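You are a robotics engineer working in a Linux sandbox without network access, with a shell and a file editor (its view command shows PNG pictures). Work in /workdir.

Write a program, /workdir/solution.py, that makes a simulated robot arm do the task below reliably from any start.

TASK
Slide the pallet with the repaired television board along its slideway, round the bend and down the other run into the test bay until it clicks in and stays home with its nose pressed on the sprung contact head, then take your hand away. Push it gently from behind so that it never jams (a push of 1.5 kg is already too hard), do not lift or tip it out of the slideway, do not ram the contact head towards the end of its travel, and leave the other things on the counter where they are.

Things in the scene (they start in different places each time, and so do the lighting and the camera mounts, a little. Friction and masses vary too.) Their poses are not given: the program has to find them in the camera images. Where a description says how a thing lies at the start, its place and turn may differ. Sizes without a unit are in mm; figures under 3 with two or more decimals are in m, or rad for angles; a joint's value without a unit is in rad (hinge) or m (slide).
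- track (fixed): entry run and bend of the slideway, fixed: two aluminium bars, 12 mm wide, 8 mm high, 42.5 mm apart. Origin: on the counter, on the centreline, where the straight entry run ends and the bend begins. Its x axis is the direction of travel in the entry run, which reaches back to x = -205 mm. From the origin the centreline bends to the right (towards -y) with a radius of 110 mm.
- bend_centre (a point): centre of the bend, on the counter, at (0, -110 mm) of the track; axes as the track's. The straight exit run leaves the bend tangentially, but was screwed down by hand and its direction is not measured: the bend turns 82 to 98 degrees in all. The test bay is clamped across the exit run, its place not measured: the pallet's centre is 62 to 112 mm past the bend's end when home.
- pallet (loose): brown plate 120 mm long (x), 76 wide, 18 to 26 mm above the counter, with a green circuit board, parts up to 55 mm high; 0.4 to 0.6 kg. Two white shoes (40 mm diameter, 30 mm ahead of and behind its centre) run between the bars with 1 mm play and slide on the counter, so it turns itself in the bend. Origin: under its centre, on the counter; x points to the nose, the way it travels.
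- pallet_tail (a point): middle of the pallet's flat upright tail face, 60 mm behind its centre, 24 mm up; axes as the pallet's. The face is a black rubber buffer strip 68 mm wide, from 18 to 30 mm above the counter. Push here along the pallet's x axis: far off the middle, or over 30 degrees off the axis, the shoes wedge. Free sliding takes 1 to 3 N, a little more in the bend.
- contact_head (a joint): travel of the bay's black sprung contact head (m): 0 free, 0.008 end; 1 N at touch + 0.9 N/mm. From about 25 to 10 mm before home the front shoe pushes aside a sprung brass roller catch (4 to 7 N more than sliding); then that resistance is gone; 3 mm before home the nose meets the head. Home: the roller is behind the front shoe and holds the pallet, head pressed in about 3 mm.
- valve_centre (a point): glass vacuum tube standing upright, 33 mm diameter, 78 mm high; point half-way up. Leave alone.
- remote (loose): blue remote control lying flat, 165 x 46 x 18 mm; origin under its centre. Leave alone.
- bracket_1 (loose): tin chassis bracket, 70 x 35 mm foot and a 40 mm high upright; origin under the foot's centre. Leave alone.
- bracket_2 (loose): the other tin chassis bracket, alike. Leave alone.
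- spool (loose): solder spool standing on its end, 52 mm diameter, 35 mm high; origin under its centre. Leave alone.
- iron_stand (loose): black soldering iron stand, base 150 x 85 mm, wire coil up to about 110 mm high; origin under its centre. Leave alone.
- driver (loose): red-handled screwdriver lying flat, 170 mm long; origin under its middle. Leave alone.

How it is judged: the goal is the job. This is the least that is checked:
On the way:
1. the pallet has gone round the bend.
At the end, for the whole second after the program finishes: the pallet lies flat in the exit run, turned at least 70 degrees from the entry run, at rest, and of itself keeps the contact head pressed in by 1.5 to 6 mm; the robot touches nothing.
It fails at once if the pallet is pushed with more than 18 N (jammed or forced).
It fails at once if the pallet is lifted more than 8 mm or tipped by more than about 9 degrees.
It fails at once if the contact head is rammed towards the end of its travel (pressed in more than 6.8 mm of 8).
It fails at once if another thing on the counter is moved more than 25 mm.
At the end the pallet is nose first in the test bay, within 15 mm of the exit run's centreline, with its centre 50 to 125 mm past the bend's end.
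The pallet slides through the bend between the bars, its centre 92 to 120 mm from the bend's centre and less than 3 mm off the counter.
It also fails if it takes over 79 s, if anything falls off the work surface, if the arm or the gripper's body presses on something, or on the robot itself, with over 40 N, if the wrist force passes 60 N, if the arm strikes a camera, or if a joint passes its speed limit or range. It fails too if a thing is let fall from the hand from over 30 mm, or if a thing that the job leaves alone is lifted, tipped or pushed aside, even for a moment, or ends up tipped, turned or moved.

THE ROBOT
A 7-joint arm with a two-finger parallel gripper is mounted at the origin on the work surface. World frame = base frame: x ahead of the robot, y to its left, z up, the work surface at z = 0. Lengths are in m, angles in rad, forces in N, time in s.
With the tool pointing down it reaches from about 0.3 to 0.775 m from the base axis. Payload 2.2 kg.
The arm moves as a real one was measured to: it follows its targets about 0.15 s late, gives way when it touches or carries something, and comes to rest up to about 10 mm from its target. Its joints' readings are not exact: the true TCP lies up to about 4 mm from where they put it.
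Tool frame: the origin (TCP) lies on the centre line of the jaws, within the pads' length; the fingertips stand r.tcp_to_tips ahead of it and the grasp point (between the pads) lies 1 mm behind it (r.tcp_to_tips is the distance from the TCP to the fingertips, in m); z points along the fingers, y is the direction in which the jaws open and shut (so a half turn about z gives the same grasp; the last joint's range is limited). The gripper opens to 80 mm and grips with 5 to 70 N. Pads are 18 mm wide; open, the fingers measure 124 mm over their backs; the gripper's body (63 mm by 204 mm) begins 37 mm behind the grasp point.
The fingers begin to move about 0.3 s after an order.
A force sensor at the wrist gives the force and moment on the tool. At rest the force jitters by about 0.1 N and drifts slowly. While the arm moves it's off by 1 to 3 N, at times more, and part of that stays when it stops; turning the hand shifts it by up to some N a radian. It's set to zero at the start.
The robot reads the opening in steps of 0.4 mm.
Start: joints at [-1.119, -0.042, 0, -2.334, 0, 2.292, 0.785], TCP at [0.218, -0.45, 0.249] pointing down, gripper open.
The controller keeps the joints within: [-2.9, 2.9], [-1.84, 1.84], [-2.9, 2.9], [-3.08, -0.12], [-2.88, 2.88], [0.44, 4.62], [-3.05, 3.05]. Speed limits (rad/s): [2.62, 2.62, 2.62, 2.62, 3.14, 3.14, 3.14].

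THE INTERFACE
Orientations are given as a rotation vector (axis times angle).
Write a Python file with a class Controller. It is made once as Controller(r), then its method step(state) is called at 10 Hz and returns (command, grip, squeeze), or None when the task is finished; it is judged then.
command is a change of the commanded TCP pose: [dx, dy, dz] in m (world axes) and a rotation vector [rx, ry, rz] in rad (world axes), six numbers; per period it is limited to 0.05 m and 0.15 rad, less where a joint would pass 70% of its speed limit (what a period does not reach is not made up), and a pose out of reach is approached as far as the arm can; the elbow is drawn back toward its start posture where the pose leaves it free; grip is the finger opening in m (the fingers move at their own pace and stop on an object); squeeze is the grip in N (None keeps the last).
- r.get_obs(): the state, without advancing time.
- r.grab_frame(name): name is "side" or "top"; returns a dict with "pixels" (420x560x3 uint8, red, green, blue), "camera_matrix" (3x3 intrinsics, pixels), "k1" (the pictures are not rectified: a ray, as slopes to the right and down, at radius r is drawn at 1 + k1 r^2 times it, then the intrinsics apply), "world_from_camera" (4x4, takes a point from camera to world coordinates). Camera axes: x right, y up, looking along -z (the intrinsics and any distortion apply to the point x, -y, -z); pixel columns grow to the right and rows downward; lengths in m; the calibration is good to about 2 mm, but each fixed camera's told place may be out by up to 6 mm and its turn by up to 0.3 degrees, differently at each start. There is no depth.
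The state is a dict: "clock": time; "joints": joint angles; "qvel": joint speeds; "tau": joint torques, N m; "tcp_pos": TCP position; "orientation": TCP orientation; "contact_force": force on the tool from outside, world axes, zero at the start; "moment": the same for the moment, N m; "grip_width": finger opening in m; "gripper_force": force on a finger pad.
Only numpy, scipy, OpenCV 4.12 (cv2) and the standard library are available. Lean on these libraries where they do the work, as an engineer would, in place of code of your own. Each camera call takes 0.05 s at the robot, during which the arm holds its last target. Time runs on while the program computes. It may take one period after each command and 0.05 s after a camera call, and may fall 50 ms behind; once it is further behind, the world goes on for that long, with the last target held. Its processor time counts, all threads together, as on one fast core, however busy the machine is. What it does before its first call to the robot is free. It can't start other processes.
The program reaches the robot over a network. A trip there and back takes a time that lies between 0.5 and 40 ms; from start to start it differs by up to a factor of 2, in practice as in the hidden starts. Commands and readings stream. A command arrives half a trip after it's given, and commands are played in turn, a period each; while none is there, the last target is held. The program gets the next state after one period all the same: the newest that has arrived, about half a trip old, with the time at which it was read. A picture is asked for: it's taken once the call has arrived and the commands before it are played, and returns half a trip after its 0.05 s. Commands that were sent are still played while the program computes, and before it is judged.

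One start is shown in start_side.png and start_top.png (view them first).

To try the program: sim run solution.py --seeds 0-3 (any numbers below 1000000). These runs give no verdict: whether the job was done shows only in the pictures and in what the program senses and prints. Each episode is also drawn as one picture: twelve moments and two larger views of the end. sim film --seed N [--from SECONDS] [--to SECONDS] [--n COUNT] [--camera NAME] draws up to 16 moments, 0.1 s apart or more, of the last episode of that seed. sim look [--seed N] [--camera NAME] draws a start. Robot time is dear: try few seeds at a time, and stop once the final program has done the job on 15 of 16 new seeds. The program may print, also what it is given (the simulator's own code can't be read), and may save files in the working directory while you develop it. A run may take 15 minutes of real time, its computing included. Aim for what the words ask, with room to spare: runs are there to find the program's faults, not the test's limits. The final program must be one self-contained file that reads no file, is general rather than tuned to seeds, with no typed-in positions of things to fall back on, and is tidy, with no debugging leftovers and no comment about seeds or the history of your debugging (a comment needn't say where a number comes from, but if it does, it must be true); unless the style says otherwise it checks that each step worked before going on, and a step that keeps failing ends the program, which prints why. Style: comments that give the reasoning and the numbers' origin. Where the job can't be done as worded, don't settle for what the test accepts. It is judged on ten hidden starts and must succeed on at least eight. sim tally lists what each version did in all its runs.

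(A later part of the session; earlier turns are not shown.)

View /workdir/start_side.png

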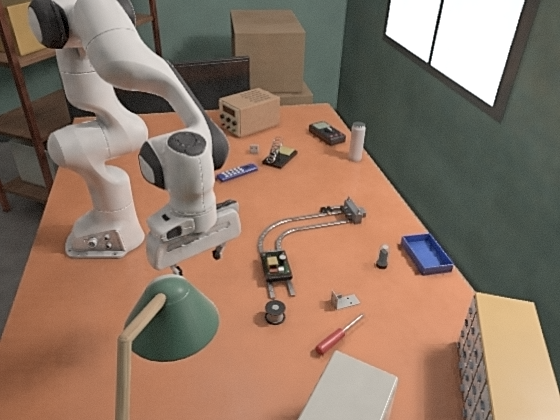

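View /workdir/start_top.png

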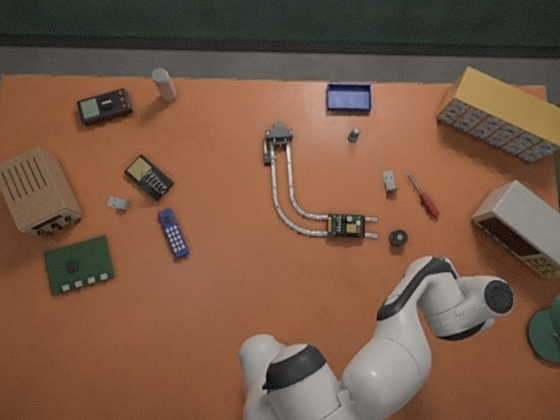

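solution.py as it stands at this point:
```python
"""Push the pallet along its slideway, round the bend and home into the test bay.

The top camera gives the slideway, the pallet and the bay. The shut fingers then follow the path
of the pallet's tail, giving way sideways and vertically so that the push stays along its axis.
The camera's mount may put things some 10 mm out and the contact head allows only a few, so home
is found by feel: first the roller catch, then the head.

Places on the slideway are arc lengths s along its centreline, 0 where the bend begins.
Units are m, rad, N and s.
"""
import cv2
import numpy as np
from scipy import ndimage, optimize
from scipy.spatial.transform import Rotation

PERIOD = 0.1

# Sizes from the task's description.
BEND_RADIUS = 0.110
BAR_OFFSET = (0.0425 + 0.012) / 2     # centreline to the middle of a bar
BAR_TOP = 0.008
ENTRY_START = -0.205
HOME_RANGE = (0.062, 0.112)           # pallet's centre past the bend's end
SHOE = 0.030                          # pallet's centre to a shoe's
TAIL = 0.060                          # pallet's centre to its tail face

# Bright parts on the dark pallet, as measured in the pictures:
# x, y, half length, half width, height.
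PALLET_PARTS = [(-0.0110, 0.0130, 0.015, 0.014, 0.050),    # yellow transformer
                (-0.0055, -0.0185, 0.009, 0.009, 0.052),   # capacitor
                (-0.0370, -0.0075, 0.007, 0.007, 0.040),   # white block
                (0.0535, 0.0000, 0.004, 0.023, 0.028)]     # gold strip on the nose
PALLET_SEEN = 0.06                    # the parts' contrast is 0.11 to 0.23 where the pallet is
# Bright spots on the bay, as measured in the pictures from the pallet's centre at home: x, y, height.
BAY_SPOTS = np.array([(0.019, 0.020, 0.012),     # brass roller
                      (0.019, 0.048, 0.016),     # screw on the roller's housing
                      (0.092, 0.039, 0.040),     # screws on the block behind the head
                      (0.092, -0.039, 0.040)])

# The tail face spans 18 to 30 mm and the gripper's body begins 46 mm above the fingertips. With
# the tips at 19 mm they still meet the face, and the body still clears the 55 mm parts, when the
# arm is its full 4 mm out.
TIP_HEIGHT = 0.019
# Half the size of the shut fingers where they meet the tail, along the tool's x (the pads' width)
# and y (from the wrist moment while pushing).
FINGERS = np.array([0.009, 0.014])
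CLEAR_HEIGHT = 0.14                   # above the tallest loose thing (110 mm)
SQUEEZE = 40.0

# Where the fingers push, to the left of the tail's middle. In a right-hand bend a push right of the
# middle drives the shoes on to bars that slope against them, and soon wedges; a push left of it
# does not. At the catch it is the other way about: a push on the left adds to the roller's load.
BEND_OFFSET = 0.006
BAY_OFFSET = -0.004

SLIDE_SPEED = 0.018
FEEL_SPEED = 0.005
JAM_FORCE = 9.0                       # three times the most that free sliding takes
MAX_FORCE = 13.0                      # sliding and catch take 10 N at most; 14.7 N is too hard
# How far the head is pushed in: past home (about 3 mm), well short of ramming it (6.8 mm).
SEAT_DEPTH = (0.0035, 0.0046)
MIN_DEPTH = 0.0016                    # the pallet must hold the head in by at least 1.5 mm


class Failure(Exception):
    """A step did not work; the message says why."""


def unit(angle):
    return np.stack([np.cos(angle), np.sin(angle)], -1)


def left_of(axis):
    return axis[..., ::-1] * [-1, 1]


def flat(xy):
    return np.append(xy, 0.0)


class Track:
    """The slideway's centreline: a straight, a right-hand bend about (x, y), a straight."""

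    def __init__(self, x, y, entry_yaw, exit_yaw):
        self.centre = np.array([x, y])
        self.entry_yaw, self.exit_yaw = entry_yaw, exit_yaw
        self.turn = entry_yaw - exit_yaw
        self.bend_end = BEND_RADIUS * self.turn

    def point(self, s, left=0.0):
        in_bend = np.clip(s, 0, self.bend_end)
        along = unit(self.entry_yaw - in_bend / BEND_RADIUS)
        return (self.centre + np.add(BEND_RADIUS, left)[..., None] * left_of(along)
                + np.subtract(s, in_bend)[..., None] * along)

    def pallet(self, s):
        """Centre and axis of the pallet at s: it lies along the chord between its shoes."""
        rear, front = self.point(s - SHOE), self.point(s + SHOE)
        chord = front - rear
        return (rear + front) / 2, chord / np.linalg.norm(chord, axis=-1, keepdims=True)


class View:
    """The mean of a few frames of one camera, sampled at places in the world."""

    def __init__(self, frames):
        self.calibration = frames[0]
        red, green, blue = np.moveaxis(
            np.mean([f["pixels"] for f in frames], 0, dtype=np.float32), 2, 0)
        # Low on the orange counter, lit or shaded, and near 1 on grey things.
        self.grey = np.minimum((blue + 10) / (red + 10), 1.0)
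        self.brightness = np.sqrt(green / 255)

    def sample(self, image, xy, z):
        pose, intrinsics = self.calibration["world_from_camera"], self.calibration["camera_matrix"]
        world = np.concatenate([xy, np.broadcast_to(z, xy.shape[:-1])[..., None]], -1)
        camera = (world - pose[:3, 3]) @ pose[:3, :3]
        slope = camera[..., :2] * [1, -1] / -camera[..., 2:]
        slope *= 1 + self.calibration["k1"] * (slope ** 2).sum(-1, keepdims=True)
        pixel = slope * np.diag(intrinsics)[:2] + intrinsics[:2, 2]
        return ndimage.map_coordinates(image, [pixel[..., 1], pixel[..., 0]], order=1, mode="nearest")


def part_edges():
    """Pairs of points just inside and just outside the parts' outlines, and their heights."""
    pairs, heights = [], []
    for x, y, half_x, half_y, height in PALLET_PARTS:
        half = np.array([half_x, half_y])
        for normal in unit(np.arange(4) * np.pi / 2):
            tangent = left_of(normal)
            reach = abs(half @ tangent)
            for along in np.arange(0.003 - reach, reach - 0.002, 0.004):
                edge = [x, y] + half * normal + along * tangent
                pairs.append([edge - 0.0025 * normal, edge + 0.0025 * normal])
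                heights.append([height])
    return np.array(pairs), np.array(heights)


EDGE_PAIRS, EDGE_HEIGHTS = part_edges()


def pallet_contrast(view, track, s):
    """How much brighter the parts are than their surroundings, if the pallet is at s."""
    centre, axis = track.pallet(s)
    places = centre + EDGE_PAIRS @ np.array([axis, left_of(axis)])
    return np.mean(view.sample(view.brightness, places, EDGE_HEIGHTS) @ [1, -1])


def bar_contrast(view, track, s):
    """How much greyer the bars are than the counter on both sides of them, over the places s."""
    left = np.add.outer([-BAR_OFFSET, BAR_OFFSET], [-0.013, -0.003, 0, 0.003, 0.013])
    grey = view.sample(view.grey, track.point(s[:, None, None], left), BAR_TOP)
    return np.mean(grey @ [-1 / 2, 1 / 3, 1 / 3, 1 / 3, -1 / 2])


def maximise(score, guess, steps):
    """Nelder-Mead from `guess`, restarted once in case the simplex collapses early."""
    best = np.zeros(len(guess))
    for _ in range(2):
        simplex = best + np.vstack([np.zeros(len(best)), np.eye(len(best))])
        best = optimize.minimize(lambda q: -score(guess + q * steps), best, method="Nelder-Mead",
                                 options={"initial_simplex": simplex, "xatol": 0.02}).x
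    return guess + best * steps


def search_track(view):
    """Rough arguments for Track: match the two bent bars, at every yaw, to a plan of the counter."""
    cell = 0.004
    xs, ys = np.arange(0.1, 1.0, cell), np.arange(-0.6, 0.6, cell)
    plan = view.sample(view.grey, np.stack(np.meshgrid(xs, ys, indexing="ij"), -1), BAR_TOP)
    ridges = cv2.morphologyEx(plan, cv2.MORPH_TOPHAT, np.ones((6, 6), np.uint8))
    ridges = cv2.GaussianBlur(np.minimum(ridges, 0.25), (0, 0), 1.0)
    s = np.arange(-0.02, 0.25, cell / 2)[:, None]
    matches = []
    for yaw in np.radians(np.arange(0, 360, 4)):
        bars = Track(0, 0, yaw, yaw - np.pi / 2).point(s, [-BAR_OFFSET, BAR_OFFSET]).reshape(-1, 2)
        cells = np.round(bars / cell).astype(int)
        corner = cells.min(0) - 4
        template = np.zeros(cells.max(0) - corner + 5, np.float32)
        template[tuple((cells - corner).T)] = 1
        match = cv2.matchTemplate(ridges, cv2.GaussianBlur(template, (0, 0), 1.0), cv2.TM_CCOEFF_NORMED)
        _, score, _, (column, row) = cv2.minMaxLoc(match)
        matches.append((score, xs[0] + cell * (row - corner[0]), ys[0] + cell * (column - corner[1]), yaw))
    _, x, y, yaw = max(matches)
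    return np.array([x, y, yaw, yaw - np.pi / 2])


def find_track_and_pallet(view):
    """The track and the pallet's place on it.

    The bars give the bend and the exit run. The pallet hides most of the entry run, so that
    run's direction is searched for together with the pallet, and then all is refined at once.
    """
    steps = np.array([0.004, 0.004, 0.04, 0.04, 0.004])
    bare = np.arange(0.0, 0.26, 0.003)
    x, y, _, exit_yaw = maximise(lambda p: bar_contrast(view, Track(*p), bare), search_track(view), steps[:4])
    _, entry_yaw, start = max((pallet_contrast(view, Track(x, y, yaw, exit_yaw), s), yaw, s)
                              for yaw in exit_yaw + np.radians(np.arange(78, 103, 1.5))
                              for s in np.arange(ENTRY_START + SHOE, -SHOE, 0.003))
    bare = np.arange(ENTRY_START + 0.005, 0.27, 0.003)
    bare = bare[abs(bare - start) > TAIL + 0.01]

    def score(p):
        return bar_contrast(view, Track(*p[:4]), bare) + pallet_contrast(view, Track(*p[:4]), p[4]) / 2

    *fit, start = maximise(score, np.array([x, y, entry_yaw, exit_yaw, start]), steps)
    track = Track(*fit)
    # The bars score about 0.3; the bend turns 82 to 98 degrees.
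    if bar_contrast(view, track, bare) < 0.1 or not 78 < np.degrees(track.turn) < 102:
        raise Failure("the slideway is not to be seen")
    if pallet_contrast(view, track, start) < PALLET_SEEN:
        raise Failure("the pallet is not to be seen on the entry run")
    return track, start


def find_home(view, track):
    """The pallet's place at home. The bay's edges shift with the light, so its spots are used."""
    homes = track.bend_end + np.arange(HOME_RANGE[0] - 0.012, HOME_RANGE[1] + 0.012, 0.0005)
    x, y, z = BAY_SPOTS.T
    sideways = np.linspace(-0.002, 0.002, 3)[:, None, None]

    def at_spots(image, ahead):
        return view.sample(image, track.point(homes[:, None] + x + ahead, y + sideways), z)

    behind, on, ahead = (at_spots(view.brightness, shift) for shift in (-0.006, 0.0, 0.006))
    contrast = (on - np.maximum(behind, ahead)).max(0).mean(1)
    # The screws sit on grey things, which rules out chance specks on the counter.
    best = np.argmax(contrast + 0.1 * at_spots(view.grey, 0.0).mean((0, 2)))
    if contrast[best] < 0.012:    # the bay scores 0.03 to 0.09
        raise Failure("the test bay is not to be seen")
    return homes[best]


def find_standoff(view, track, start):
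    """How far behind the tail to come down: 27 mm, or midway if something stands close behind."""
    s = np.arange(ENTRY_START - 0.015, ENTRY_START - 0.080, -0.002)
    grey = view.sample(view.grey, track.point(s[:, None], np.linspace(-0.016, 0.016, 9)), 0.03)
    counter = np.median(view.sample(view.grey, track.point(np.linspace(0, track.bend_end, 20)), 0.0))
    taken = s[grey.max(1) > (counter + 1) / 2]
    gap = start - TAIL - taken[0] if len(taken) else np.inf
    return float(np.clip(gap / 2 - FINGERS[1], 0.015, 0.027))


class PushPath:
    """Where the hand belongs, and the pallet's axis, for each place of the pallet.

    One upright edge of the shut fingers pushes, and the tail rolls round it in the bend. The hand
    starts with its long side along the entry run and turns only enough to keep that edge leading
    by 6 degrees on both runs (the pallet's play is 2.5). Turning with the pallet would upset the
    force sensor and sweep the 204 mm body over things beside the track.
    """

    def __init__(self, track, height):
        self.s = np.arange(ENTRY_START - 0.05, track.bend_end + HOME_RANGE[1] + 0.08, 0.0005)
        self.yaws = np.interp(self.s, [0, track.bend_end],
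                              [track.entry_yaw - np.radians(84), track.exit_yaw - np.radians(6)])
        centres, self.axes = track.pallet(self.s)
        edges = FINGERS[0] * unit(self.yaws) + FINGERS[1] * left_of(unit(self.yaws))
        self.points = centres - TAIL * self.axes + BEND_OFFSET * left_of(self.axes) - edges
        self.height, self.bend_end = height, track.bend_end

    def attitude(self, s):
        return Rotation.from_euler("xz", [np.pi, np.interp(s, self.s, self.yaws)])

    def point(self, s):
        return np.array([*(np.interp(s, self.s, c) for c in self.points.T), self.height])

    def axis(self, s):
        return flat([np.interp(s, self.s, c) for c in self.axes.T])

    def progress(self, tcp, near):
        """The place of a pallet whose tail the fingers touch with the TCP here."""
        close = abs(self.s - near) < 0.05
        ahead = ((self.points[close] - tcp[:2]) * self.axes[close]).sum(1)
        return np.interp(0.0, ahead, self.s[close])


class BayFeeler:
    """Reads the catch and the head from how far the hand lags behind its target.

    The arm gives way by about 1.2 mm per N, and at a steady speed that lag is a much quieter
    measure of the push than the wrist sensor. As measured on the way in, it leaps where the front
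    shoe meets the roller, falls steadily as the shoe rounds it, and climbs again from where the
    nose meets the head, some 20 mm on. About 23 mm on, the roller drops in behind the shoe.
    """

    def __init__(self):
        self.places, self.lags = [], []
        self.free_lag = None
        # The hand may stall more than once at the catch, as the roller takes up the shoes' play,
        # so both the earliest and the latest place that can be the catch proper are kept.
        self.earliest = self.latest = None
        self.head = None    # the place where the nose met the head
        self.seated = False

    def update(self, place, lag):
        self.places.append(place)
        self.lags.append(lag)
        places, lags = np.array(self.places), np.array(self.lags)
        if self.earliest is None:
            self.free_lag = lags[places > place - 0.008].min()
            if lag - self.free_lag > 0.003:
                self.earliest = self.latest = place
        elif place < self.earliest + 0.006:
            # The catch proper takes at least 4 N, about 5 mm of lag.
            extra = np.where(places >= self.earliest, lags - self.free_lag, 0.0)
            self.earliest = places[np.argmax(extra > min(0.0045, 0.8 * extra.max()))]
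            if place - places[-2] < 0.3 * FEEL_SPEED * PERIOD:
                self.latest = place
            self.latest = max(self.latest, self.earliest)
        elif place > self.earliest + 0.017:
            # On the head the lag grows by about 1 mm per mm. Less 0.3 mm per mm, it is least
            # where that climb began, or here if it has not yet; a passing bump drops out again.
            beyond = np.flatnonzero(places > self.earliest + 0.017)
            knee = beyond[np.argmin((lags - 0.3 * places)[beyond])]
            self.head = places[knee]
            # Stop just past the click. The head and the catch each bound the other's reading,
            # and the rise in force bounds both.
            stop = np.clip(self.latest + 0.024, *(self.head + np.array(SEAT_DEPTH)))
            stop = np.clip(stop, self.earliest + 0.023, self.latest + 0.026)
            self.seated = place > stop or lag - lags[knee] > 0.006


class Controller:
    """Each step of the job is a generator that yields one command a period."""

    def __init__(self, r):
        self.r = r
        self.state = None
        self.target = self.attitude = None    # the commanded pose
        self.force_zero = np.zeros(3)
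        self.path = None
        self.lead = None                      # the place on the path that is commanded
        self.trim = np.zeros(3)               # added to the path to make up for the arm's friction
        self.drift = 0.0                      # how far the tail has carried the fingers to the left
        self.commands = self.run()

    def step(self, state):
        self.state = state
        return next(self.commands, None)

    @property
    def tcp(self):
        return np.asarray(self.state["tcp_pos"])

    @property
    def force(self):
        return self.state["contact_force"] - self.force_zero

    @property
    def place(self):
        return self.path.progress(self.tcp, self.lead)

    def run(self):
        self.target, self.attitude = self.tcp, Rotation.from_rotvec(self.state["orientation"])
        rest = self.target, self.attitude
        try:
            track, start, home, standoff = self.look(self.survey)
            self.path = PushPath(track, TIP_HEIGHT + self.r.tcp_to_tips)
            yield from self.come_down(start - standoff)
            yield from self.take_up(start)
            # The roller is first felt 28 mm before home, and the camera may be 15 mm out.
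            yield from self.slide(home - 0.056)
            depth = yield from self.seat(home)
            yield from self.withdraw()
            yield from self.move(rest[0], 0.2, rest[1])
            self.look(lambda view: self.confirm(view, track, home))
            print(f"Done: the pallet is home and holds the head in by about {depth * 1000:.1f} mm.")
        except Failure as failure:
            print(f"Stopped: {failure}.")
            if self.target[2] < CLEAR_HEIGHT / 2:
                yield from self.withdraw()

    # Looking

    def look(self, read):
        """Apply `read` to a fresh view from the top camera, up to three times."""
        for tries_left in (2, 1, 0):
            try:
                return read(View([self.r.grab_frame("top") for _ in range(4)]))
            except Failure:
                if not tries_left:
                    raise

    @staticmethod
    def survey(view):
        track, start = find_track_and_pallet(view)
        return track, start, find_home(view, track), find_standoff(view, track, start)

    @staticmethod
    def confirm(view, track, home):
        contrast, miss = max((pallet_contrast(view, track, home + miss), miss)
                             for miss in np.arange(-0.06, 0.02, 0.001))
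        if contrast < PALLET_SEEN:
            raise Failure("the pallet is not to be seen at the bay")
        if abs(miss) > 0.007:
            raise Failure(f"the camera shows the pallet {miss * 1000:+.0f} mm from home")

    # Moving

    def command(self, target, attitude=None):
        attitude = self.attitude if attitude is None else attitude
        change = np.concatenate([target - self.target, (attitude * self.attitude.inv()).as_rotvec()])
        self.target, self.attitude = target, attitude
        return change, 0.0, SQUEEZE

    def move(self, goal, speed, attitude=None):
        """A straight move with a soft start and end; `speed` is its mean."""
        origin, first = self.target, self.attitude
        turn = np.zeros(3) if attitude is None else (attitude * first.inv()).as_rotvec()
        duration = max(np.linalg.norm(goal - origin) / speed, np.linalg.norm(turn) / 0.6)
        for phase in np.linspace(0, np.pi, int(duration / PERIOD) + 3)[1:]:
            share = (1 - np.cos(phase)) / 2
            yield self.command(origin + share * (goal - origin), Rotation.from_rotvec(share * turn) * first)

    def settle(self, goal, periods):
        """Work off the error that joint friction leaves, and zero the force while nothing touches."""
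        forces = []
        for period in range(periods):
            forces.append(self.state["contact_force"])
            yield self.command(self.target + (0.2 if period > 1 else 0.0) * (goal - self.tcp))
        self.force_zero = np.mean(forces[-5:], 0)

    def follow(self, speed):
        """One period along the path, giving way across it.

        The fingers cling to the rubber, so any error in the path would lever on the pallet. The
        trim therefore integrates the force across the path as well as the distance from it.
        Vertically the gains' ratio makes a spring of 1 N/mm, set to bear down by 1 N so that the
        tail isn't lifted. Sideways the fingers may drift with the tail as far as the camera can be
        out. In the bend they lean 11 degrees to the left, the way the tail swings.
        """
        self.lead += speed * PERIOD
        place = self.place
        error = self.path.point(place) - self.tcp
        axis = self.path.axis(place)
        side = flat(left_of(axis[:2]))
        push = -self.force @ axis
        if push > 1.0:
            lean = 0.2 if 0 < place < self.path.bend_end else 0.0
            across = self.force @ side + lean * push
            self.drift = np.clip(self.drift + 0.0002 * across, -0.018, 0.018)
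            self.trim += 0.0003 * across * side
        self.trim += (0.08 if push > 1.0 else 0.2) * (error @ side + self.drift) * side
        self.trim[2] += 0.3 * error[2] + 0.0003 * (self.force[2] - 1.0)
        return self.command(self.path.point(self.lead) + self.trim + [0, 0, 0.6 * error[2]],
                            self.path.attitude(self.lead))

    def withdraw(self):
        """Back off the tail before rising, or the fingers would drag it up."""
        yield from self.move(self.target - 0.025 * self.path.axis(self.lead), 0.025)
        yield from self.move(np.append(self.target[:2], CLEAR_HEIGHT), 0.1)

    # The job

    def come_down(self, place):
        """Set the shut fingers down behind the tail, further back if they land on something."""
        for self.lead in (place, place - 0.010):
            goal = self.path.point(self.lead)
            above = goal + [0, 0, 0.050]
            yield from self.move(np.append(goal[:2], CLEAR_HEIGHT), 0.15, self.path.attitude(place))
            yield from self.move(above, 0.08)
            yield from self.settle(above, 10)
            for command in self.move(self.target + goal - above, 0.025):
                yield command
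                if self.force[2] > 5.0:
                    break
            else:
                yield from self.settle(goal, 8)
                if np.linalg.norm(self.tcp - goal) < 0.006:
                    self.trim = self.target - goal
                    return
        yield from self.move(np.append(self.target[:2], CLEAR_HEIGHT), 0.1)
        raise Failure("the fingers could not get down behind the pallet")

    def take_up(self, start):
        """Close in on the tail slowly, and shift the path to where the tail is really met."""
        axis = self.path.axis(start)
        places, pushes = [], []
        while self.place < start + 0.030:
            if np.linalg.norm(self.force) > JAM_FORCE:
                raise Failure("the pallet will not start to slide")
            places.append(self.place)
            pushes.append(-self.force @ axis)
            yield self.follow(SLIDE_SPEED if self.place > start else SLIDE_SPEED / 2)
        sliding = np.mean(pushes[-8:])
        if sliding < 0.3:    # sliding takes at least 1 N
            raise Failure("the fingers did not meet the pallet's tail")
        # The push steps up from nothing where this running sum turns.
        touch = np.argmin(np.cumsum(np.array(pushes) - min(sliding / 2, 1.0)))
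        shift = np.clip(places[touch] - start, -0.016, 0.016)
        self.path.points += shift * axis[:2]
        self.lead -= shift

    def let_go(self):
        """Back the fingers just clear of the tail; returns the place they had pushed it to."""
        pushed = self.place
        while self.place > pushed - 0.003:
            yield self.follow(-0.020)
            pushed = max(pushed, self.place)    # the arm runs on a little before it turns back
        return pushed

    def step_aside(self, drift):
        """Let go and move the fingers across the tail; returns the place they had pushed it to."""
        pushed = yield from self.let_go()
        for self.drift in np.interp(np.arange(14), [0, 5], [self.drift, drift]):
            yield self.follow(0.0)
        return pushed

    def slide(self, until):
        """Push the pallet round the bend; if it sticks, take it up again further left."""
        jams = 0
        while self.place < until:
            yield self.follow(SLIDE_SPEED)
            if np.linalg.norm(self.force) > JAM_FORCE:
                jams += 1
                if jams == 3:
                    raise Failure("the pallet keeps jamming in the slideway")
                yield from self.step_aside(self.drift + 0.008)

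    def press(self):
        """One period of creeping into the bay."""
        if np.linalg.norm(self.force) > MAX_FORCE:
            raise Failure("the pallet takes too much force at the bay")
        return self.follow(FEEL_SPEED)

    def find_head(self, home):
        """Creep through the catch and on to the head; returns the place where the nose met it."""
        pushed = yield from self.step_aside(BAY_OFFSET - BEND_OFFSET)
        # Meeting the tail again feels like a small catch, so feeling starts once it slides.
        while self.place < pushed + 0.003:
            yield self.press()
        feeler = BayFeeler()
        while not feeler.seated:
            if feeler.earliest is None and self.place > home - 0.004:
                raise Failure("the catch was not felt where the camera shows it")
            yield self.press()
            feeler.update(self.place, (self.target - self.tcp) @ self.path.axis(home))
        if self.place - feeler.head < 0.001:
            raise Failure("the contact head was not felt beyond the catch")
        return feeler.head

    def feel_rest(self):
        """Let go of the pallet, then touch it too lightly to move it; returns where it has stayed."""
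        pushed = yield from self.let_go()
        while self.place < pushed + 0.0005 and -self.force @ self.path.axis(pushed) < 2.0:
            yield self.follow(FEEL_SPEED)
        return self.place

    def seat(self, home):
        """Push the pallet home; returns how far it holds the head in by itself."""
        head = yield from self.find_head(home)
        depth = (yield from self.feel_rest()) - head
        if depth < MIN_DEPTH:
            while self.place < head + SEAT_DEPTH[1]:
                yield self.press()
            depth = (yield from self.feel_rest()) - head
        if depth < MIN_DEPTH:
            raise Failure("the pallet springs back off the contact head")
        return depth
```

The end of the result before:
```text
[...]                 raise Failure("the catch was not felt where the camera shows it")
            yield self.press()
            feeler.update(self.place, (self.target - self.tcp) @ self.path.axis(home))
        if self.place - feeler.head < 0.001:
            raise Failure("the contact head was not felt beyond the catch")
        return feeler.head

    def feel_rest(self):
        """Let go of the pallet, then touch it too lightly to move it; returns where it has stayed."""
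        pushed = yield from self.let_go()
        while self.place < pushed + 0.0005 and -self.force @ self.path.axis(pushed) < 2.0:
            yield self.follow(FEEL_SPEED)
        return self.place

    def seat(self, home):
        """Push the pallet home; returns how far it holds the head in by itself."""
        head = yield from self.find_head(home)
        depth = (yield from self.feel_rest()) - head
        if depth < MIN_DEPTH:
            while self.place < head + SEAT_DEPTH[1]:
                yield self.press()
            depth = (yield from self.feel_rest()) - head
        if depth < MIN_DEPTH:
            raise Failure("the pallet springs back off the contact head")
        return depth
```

```bash
cd /workdir; python3 - <<'E'
s=open('solution.py').read()
def between(a,b,new):
    global s
    i=s.index(a); j=s.index(b,i) if b else len(s); s=s[:i]+new+s[j:]
def rep(a,b):
    global s
    assert s.count(a)==1,a; s=s.replace(a,b)
rep("the tips at 19 mm","the tips at 20 mm"); rep("TIP_HEIGHT = 0.019","TIP_HEIGHT = 0.020")
rep("""        for self.lead in (place, place - 0.010):
""","""        for further in (0.0, 0.010):
            self.lead = place - further
""")
rep("""        for self.drift in np.interp(np.arange(14), [0, 5], [self.drift, drift]):
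""","""        # Half a second to move over, and about one more for the arm to get there.
        for value in np.interp(np.arange(14), [0, 5], [self.drift, drift]):
            self.drift = value
""")
rep("depth = yield from self.seat(home)","pressed, held = yield from self.seat(home)")
rep('''            print(f"Done: the pallet is home and holds the head in by about {depth * 1000:.1f} mm.")''',
'''            print(f"Done: the pallet is home. By feel, the head went in {pressed * 1000:.1f} mm "
                  f"and the pallet holds it in {held * 1000:.1f} mm.")''')
rep("        if abs(miss) > 0.007:","        if abs(miss) > 0.007:    # about two pixels")
between("    def feel_rest(self)",None,'''    def feel_rest(self):
        """Let go, then touch the pallet too lightly to move it.

        Returns the place it had been pushed to and the place where it has stayed.
        """
        pushed = yield from self.let_go()
        while self.place < pushed + 0.0005 and -self.force @ self.path.axis(pushed) < 2.0:
            yield self.follow(FEEL_SPEED)
        return pushed, self.place

    def seat(self, home):
        """Push the pallet home; returns how far the head went in, and how far it stays in."""
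        head = yield from self.find_head(home)
        pushed, stayed = yield from self.feel_rest()
        if stayed - head < MIN_DEPTH:
            while self.place < head + SEAT_DEPTH[1]:
                yield self.press()
            pushed, stayed = yield from self.feel_rest()
        if stayed - head < MIN_DEPTH:
            raise Failure("the pallet springs back off the contact head")
        return pushed - head, stayed - head
''')
open('solution.py','w').write(s)
E
sim run solution.py --seeds 200-203 | grep -v drawn; sim run solution.py --seeds 204-207
```

```text
seed 200: ran (60.53 s, 0.67 s of it while the program computed)
  peaks (forces smoothed over 0.04 s; joint_speed as a share of its limit): {'wrist_N': 9.78, 'joint_speed': 0.18}
  printed:
    Done: the pallet is home. By feel, the head went in 4.8 mm and the pallet holds it in 3.3 mm.
seed 201: ran (61.17 s, 0.25 s of it while the program computed)
  peaks (forces smoothed over 0.04 s; joint_speed as a share of its limit): {'wrist_N': 9.97, 'joint_speed': 0.18}
  printed:
    Done: the pallet is home. By feel, the head went in 4.9 mm and the pallet holds it in 3.5 mm.
seed 202: ran (56.38 s, 0.36 s of it while the program computed)
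  peaks (forces smoothed over 0.04 s; joint_speed as a share of its limit): {'wrist_N': 7.82, 'joint_speed': 0.19}
  printed:
    Done: the pallet is home. By feel, the head went in 4.6 mm and the pallet holds it in 3.0 mm.
seed 203: ran (60.72 s, 0.27 s of it while the program computed)
  peaks (forces smoothed over 0.04 s; joint_speed as a share of its limit): {'wrist_N': 10.11, 'joint_speed': 0.19}
  printed:
    Done: the pallet is home. By feel, the head went in 5.0 mm and the pallet holds it in 3.6 mm.
4 run
seed 204: ran (60.57 s, 0.37 s of it while the program computed)
  peaks (forces smoothed over 0.04 s; joint_speed as a share of its limit): {'wrist_N': 7.94, 'joint_speed': 0.18}
  printed:
    Done: the pallet is home. By feel, the head went in 4.9 mm and the pallet holds it in 3.4 mm.
seed 205: ran (58.29 s, 0.43 s of it while the program computed)
  peaks (forces smoothed over 0.04 s; joint_speed as a share of its limit): {'wrist_N': 7.92, 'joint_speed': 0.17}
  printed:
    Done: the pallet is home. By feel, the head went in 3.8 mm and the pallet holds it in 2.4 mm.
seed 206: ran (58.42 s, 0.19 s of it while the program computed)
  peaks (forces smoothed over 0.04 s; joint_speed as a share of its limit): {'wrist_N': 10.2, 'joint_speed': 0.18}
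  printed:
    Done: the pallet is home. By feel, the head went in 5.0 mm and the pallet holds it in 3.1 mm.
seed 207: ran (60.91 s, 0.34 s of it while the program computed)
  peaks (forces smoothed over 0.04 s; joint_speed as a share of its limit): {'wrist_N': 8.47, 'joint_speed': 0.19}
  printed:
    Done: the pallet is home. By feel, the head went in 3.9 mm and the pallet holds it in 2.3 mm.
seed 204 drawn, picture: /workdir/pics/film_82_204.png
seed 205 drawn, picture: /workdir/pics/film_82_205.png
seed 206 drawn, picture: /workdir/pics/film_82_206.png
seed 207 drawn, picture: /workdir/pics/film_82_207.png
4 run
```

View /workdir/pics/film_82_206.png

```bash
cd /workdir; sim run solution.py --seeds 208-211 | grep -v drawn; sim run solution.py --seeds 212-215 | grep -v drawn; ls pics | grep _2
```

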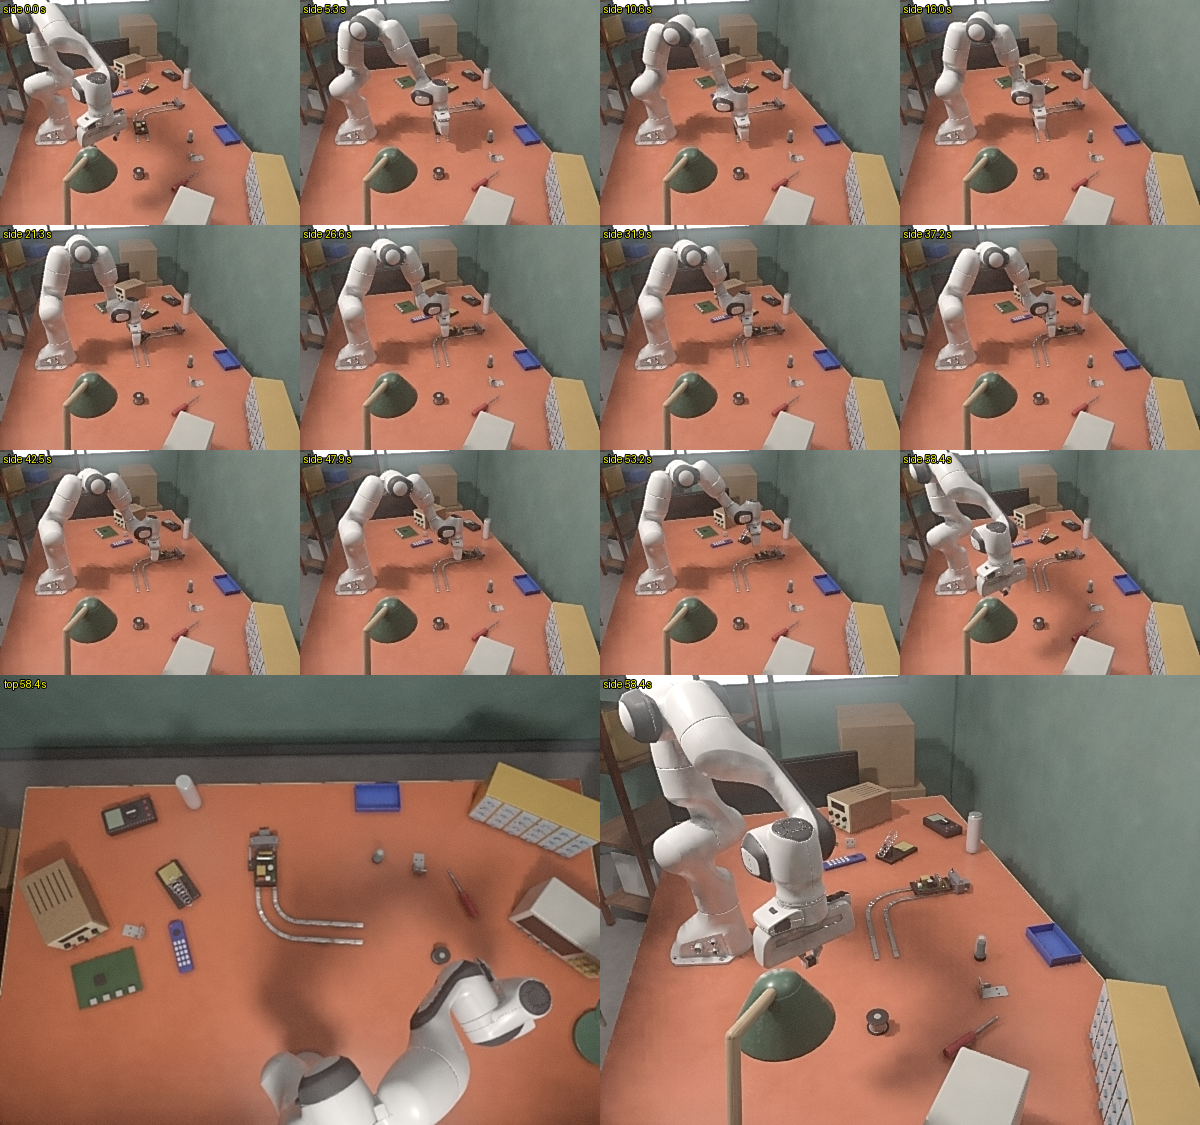

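```text
seed 208: ran (58.82 s, 0.5 s of it while the program computed)
  peaks (forces smoothed over 0.04 s; joint_speed as a share of its limit): {'wrist_N': 8.36, 'joint_speed': 0.17}
  printed:
    Done: the pallet is home. By feel, the head went in 3.8 mm and the pallet holds it in 2.4 mm.
seed 209: ran (59.4 s, 0.64 s of it while the program computed)
  peaks (forces smoothed over 0.04 s; joint_speed as a share of its limit): {'wrist_N': 7.79, 'joint_speed': 0.19}
  printed:
    Done: the pallet is home. By feel, the head went in 5.2 mm and the pallet holds it in 3.7 mm.
seed 210: ran (58.69 s, 0.59 s of it while the program computed)
  peaks (forces smoothed over 0.04 s; joint_speed as a share of its limit): {'wrist_N': 8.85, 'joint_speed': 0.18}
  printed:
    Done: the pallet is home. By feel, the head went in 3.8 mm and the pallet holds it in 2.3 mm.
seed 211: ran (60.69 s, 0.57 s of it while the program computed)
  peaks (forces smoothed over 0.04 s; joint_speed as a share of its limit): {'wrist_N': 9.24, 'joint_speed': 0.19}
  printed:
    Done: the pallet is home. By feel, the head went in 4.2 mm and the pallet holds it in 2.9 mm.
4 run
seed 212: ran (57.63 s, 0.29 s of it while the program computed)
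  peaks (forces smoothed over 0.04 s; joint_speed as a share of its limit): {'wrist_N': 9.04, 'joint_speed': 0.17}
  printed:
    Done: the pallet is home. By feel, the head went in 3.7 mm and the pallet holds it in 3.0 mm.
seed 213: ran (59.48 s, 0.33 s of it while the program computed)
  peaks (forces smoothed over 0.04 s; joint_speed as a share of its limit): {'wrist_N': 7.58, 'joint_speed': 0.16}
  printed:
    Done: the pallet is home. By feel, the head went in 4.6 mm and the pallet holds it in 3.1 mm.
seed 214: ran (60.16 s, 0.34 s of it while the program computed)
  peaks (forces smoothed over 0.04 s; joint_speed as a share of its limit): {'wrist_N': 10.37, 'joint_speed': 0.19}
  printed:
    Done: the pallet is home. By feel, the head went in 4.9 mm and the pallet holds it in 3.5 mm.
seed 215: ran (60.67 s, 0.35 s of it while the program computed)
  peaks (forces smoothed over 0.04 s; joint_speed as a share of its limit): {'wrist_N': 9.37, 'joint_speed': 0.17}
  printed:
    Done: the pallet is home. By feel, the head went in 4.0 mm and the pallet holds it in 3.2 mm.
4 run
film_18_2.png
film_58_2.png
film_62_2.png
film_66_2.png
film_78_200.png
film_78_201.png
film_78_202.png
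film_78_203.png
film_82_204.png
film_82_205.png
film_82_206.png
film_82_207.png
film_86_208.png
film_86_209.png
film_86_210.png
film_86_211.png
film_90_212.png
film_90_213.png
film_90_214.png
film_90_215.png
part_0_2.png
part_1_2.png
```

```bash
cd /workdir; python3 - <<'E'
import cv2,glob,numpy as np
t=[]
for f in sorted(glob.glob('pics/film_*_2??.png')):
    im=cv2.imread(f); a=im[60:225,100:270]; b=im[510:675,1000:1170]
    top=cv2.resize(im[790:990,190:440],(340,272))
    t.append(np.vstack([np.hstack([a,b]),top]))
cv2.imwrite('pics/all.png',cv2.resize(np.vstack([np.hstack(t[i:i+6]+[t[0]*0]*(6-len(t[i:i+6]))) for i in (0,6,12)]),None,fx=1,fy=1))
E
sim tally
```

View /workdir/pics/all.png

```text
version 1, dev/cap.py: 2 runs, on seeds 0-1; peak wrist force 0 N, highest fall 0 mm, largest shift of a thing to be left alone 0 mm
version 2, dev/cap.py: 10 runs, on seeds 2-11; peak wrist force 0 N, highest fall 0 mm, largest shift of a thing to be left alone 0 mm
version 3, dev/t1.py: 2 runs, on seeds 0-1; peak wrist force 14 N, highest fall 0 mm, largest shift of a thing to be left alone 0 mm
version 4, dev/t.py: 4 runs, on seeds 0-3; peak wrist force 10 N, highest fall 0 mm, largest shift of a thing to be left alone 0 mm
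version 5, dev/cap.py: 36 runs, on seeds 12-47; peak wrist force 0 N, highest fall 0 mm, largest shift of a thing to be left alone 0 mm
version 6, dev/t.py: 4 runs, on seeds 0-3; peak wrist force 10 N, highest fall 0 mm, largest shift of a thing to be left alone 0 mm
version 7, dev/t.py: 4 runs, on seeds 0-3; peak wrist force 13 N, highest fall 0 mm, largest shift of a thing to be left alone 0 mm
version 8, dev/t.py: 4 runs, on seeds 1-4; peak wrist force 9 N, highest fall 0 mm, largest shift of a thing to be left alone 0 mm
version 9, dev/t.py: 4 runs, on seeds 100-103; peak wrist force 8 N, highest fall 0 mm, largest shift of a thing to be left alone 0 mm
version 10, dev/t.py: 4 runs, on seeds 100,104-106; peak wrist force 10 N, highest fall 0 mm, largest shift of a thing to be left alone 0 mm
version 11, solution.py as it stands: 16 runs, on seeds 200-215; peak wrist force 10 N, highest fall 0 mm, largest shift of a thing to be left alone 0 mm
```

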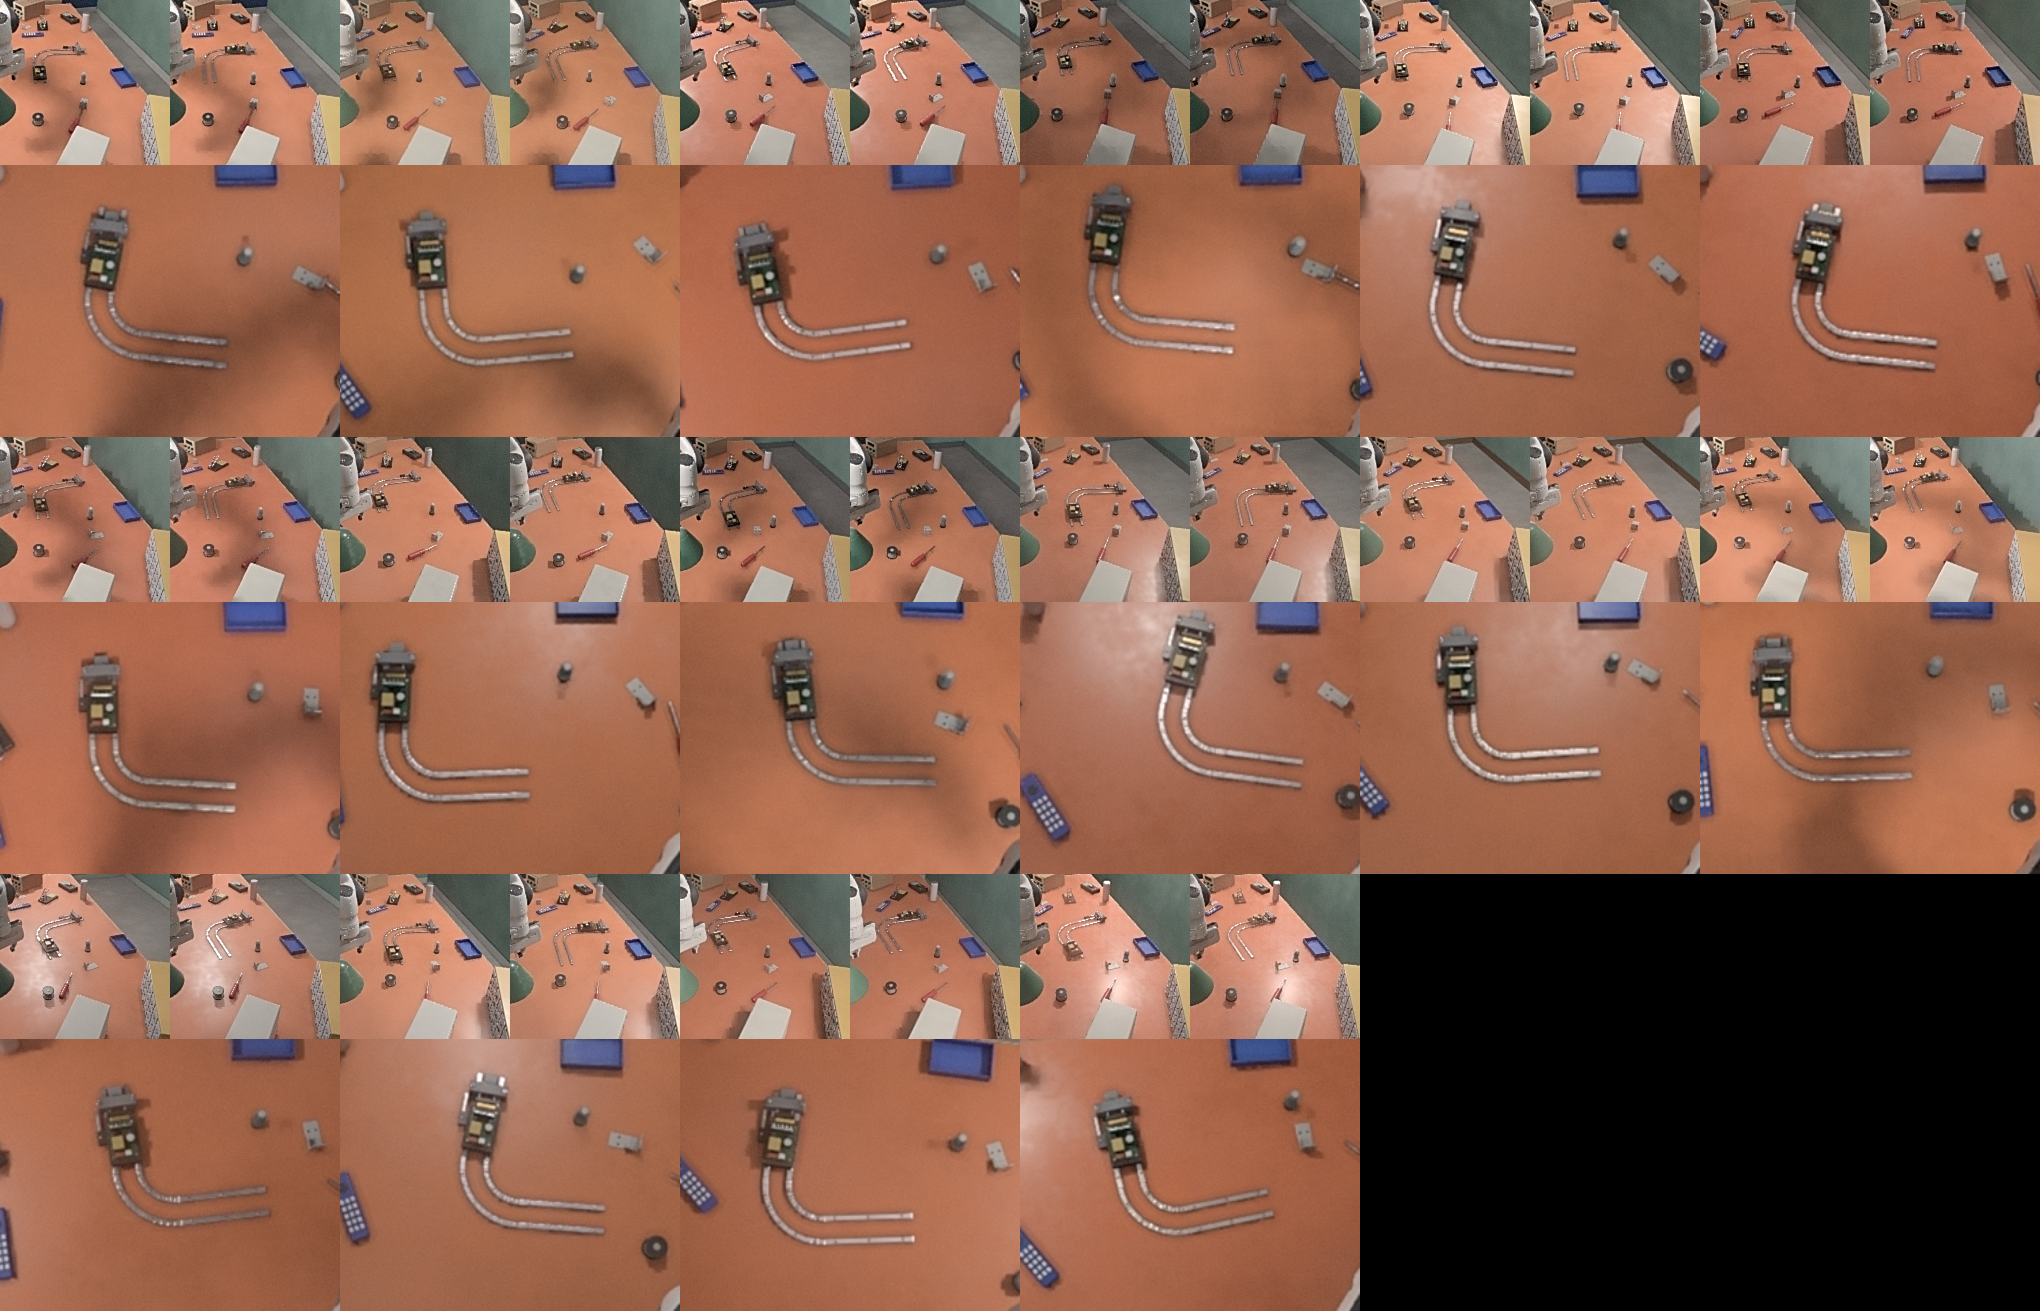

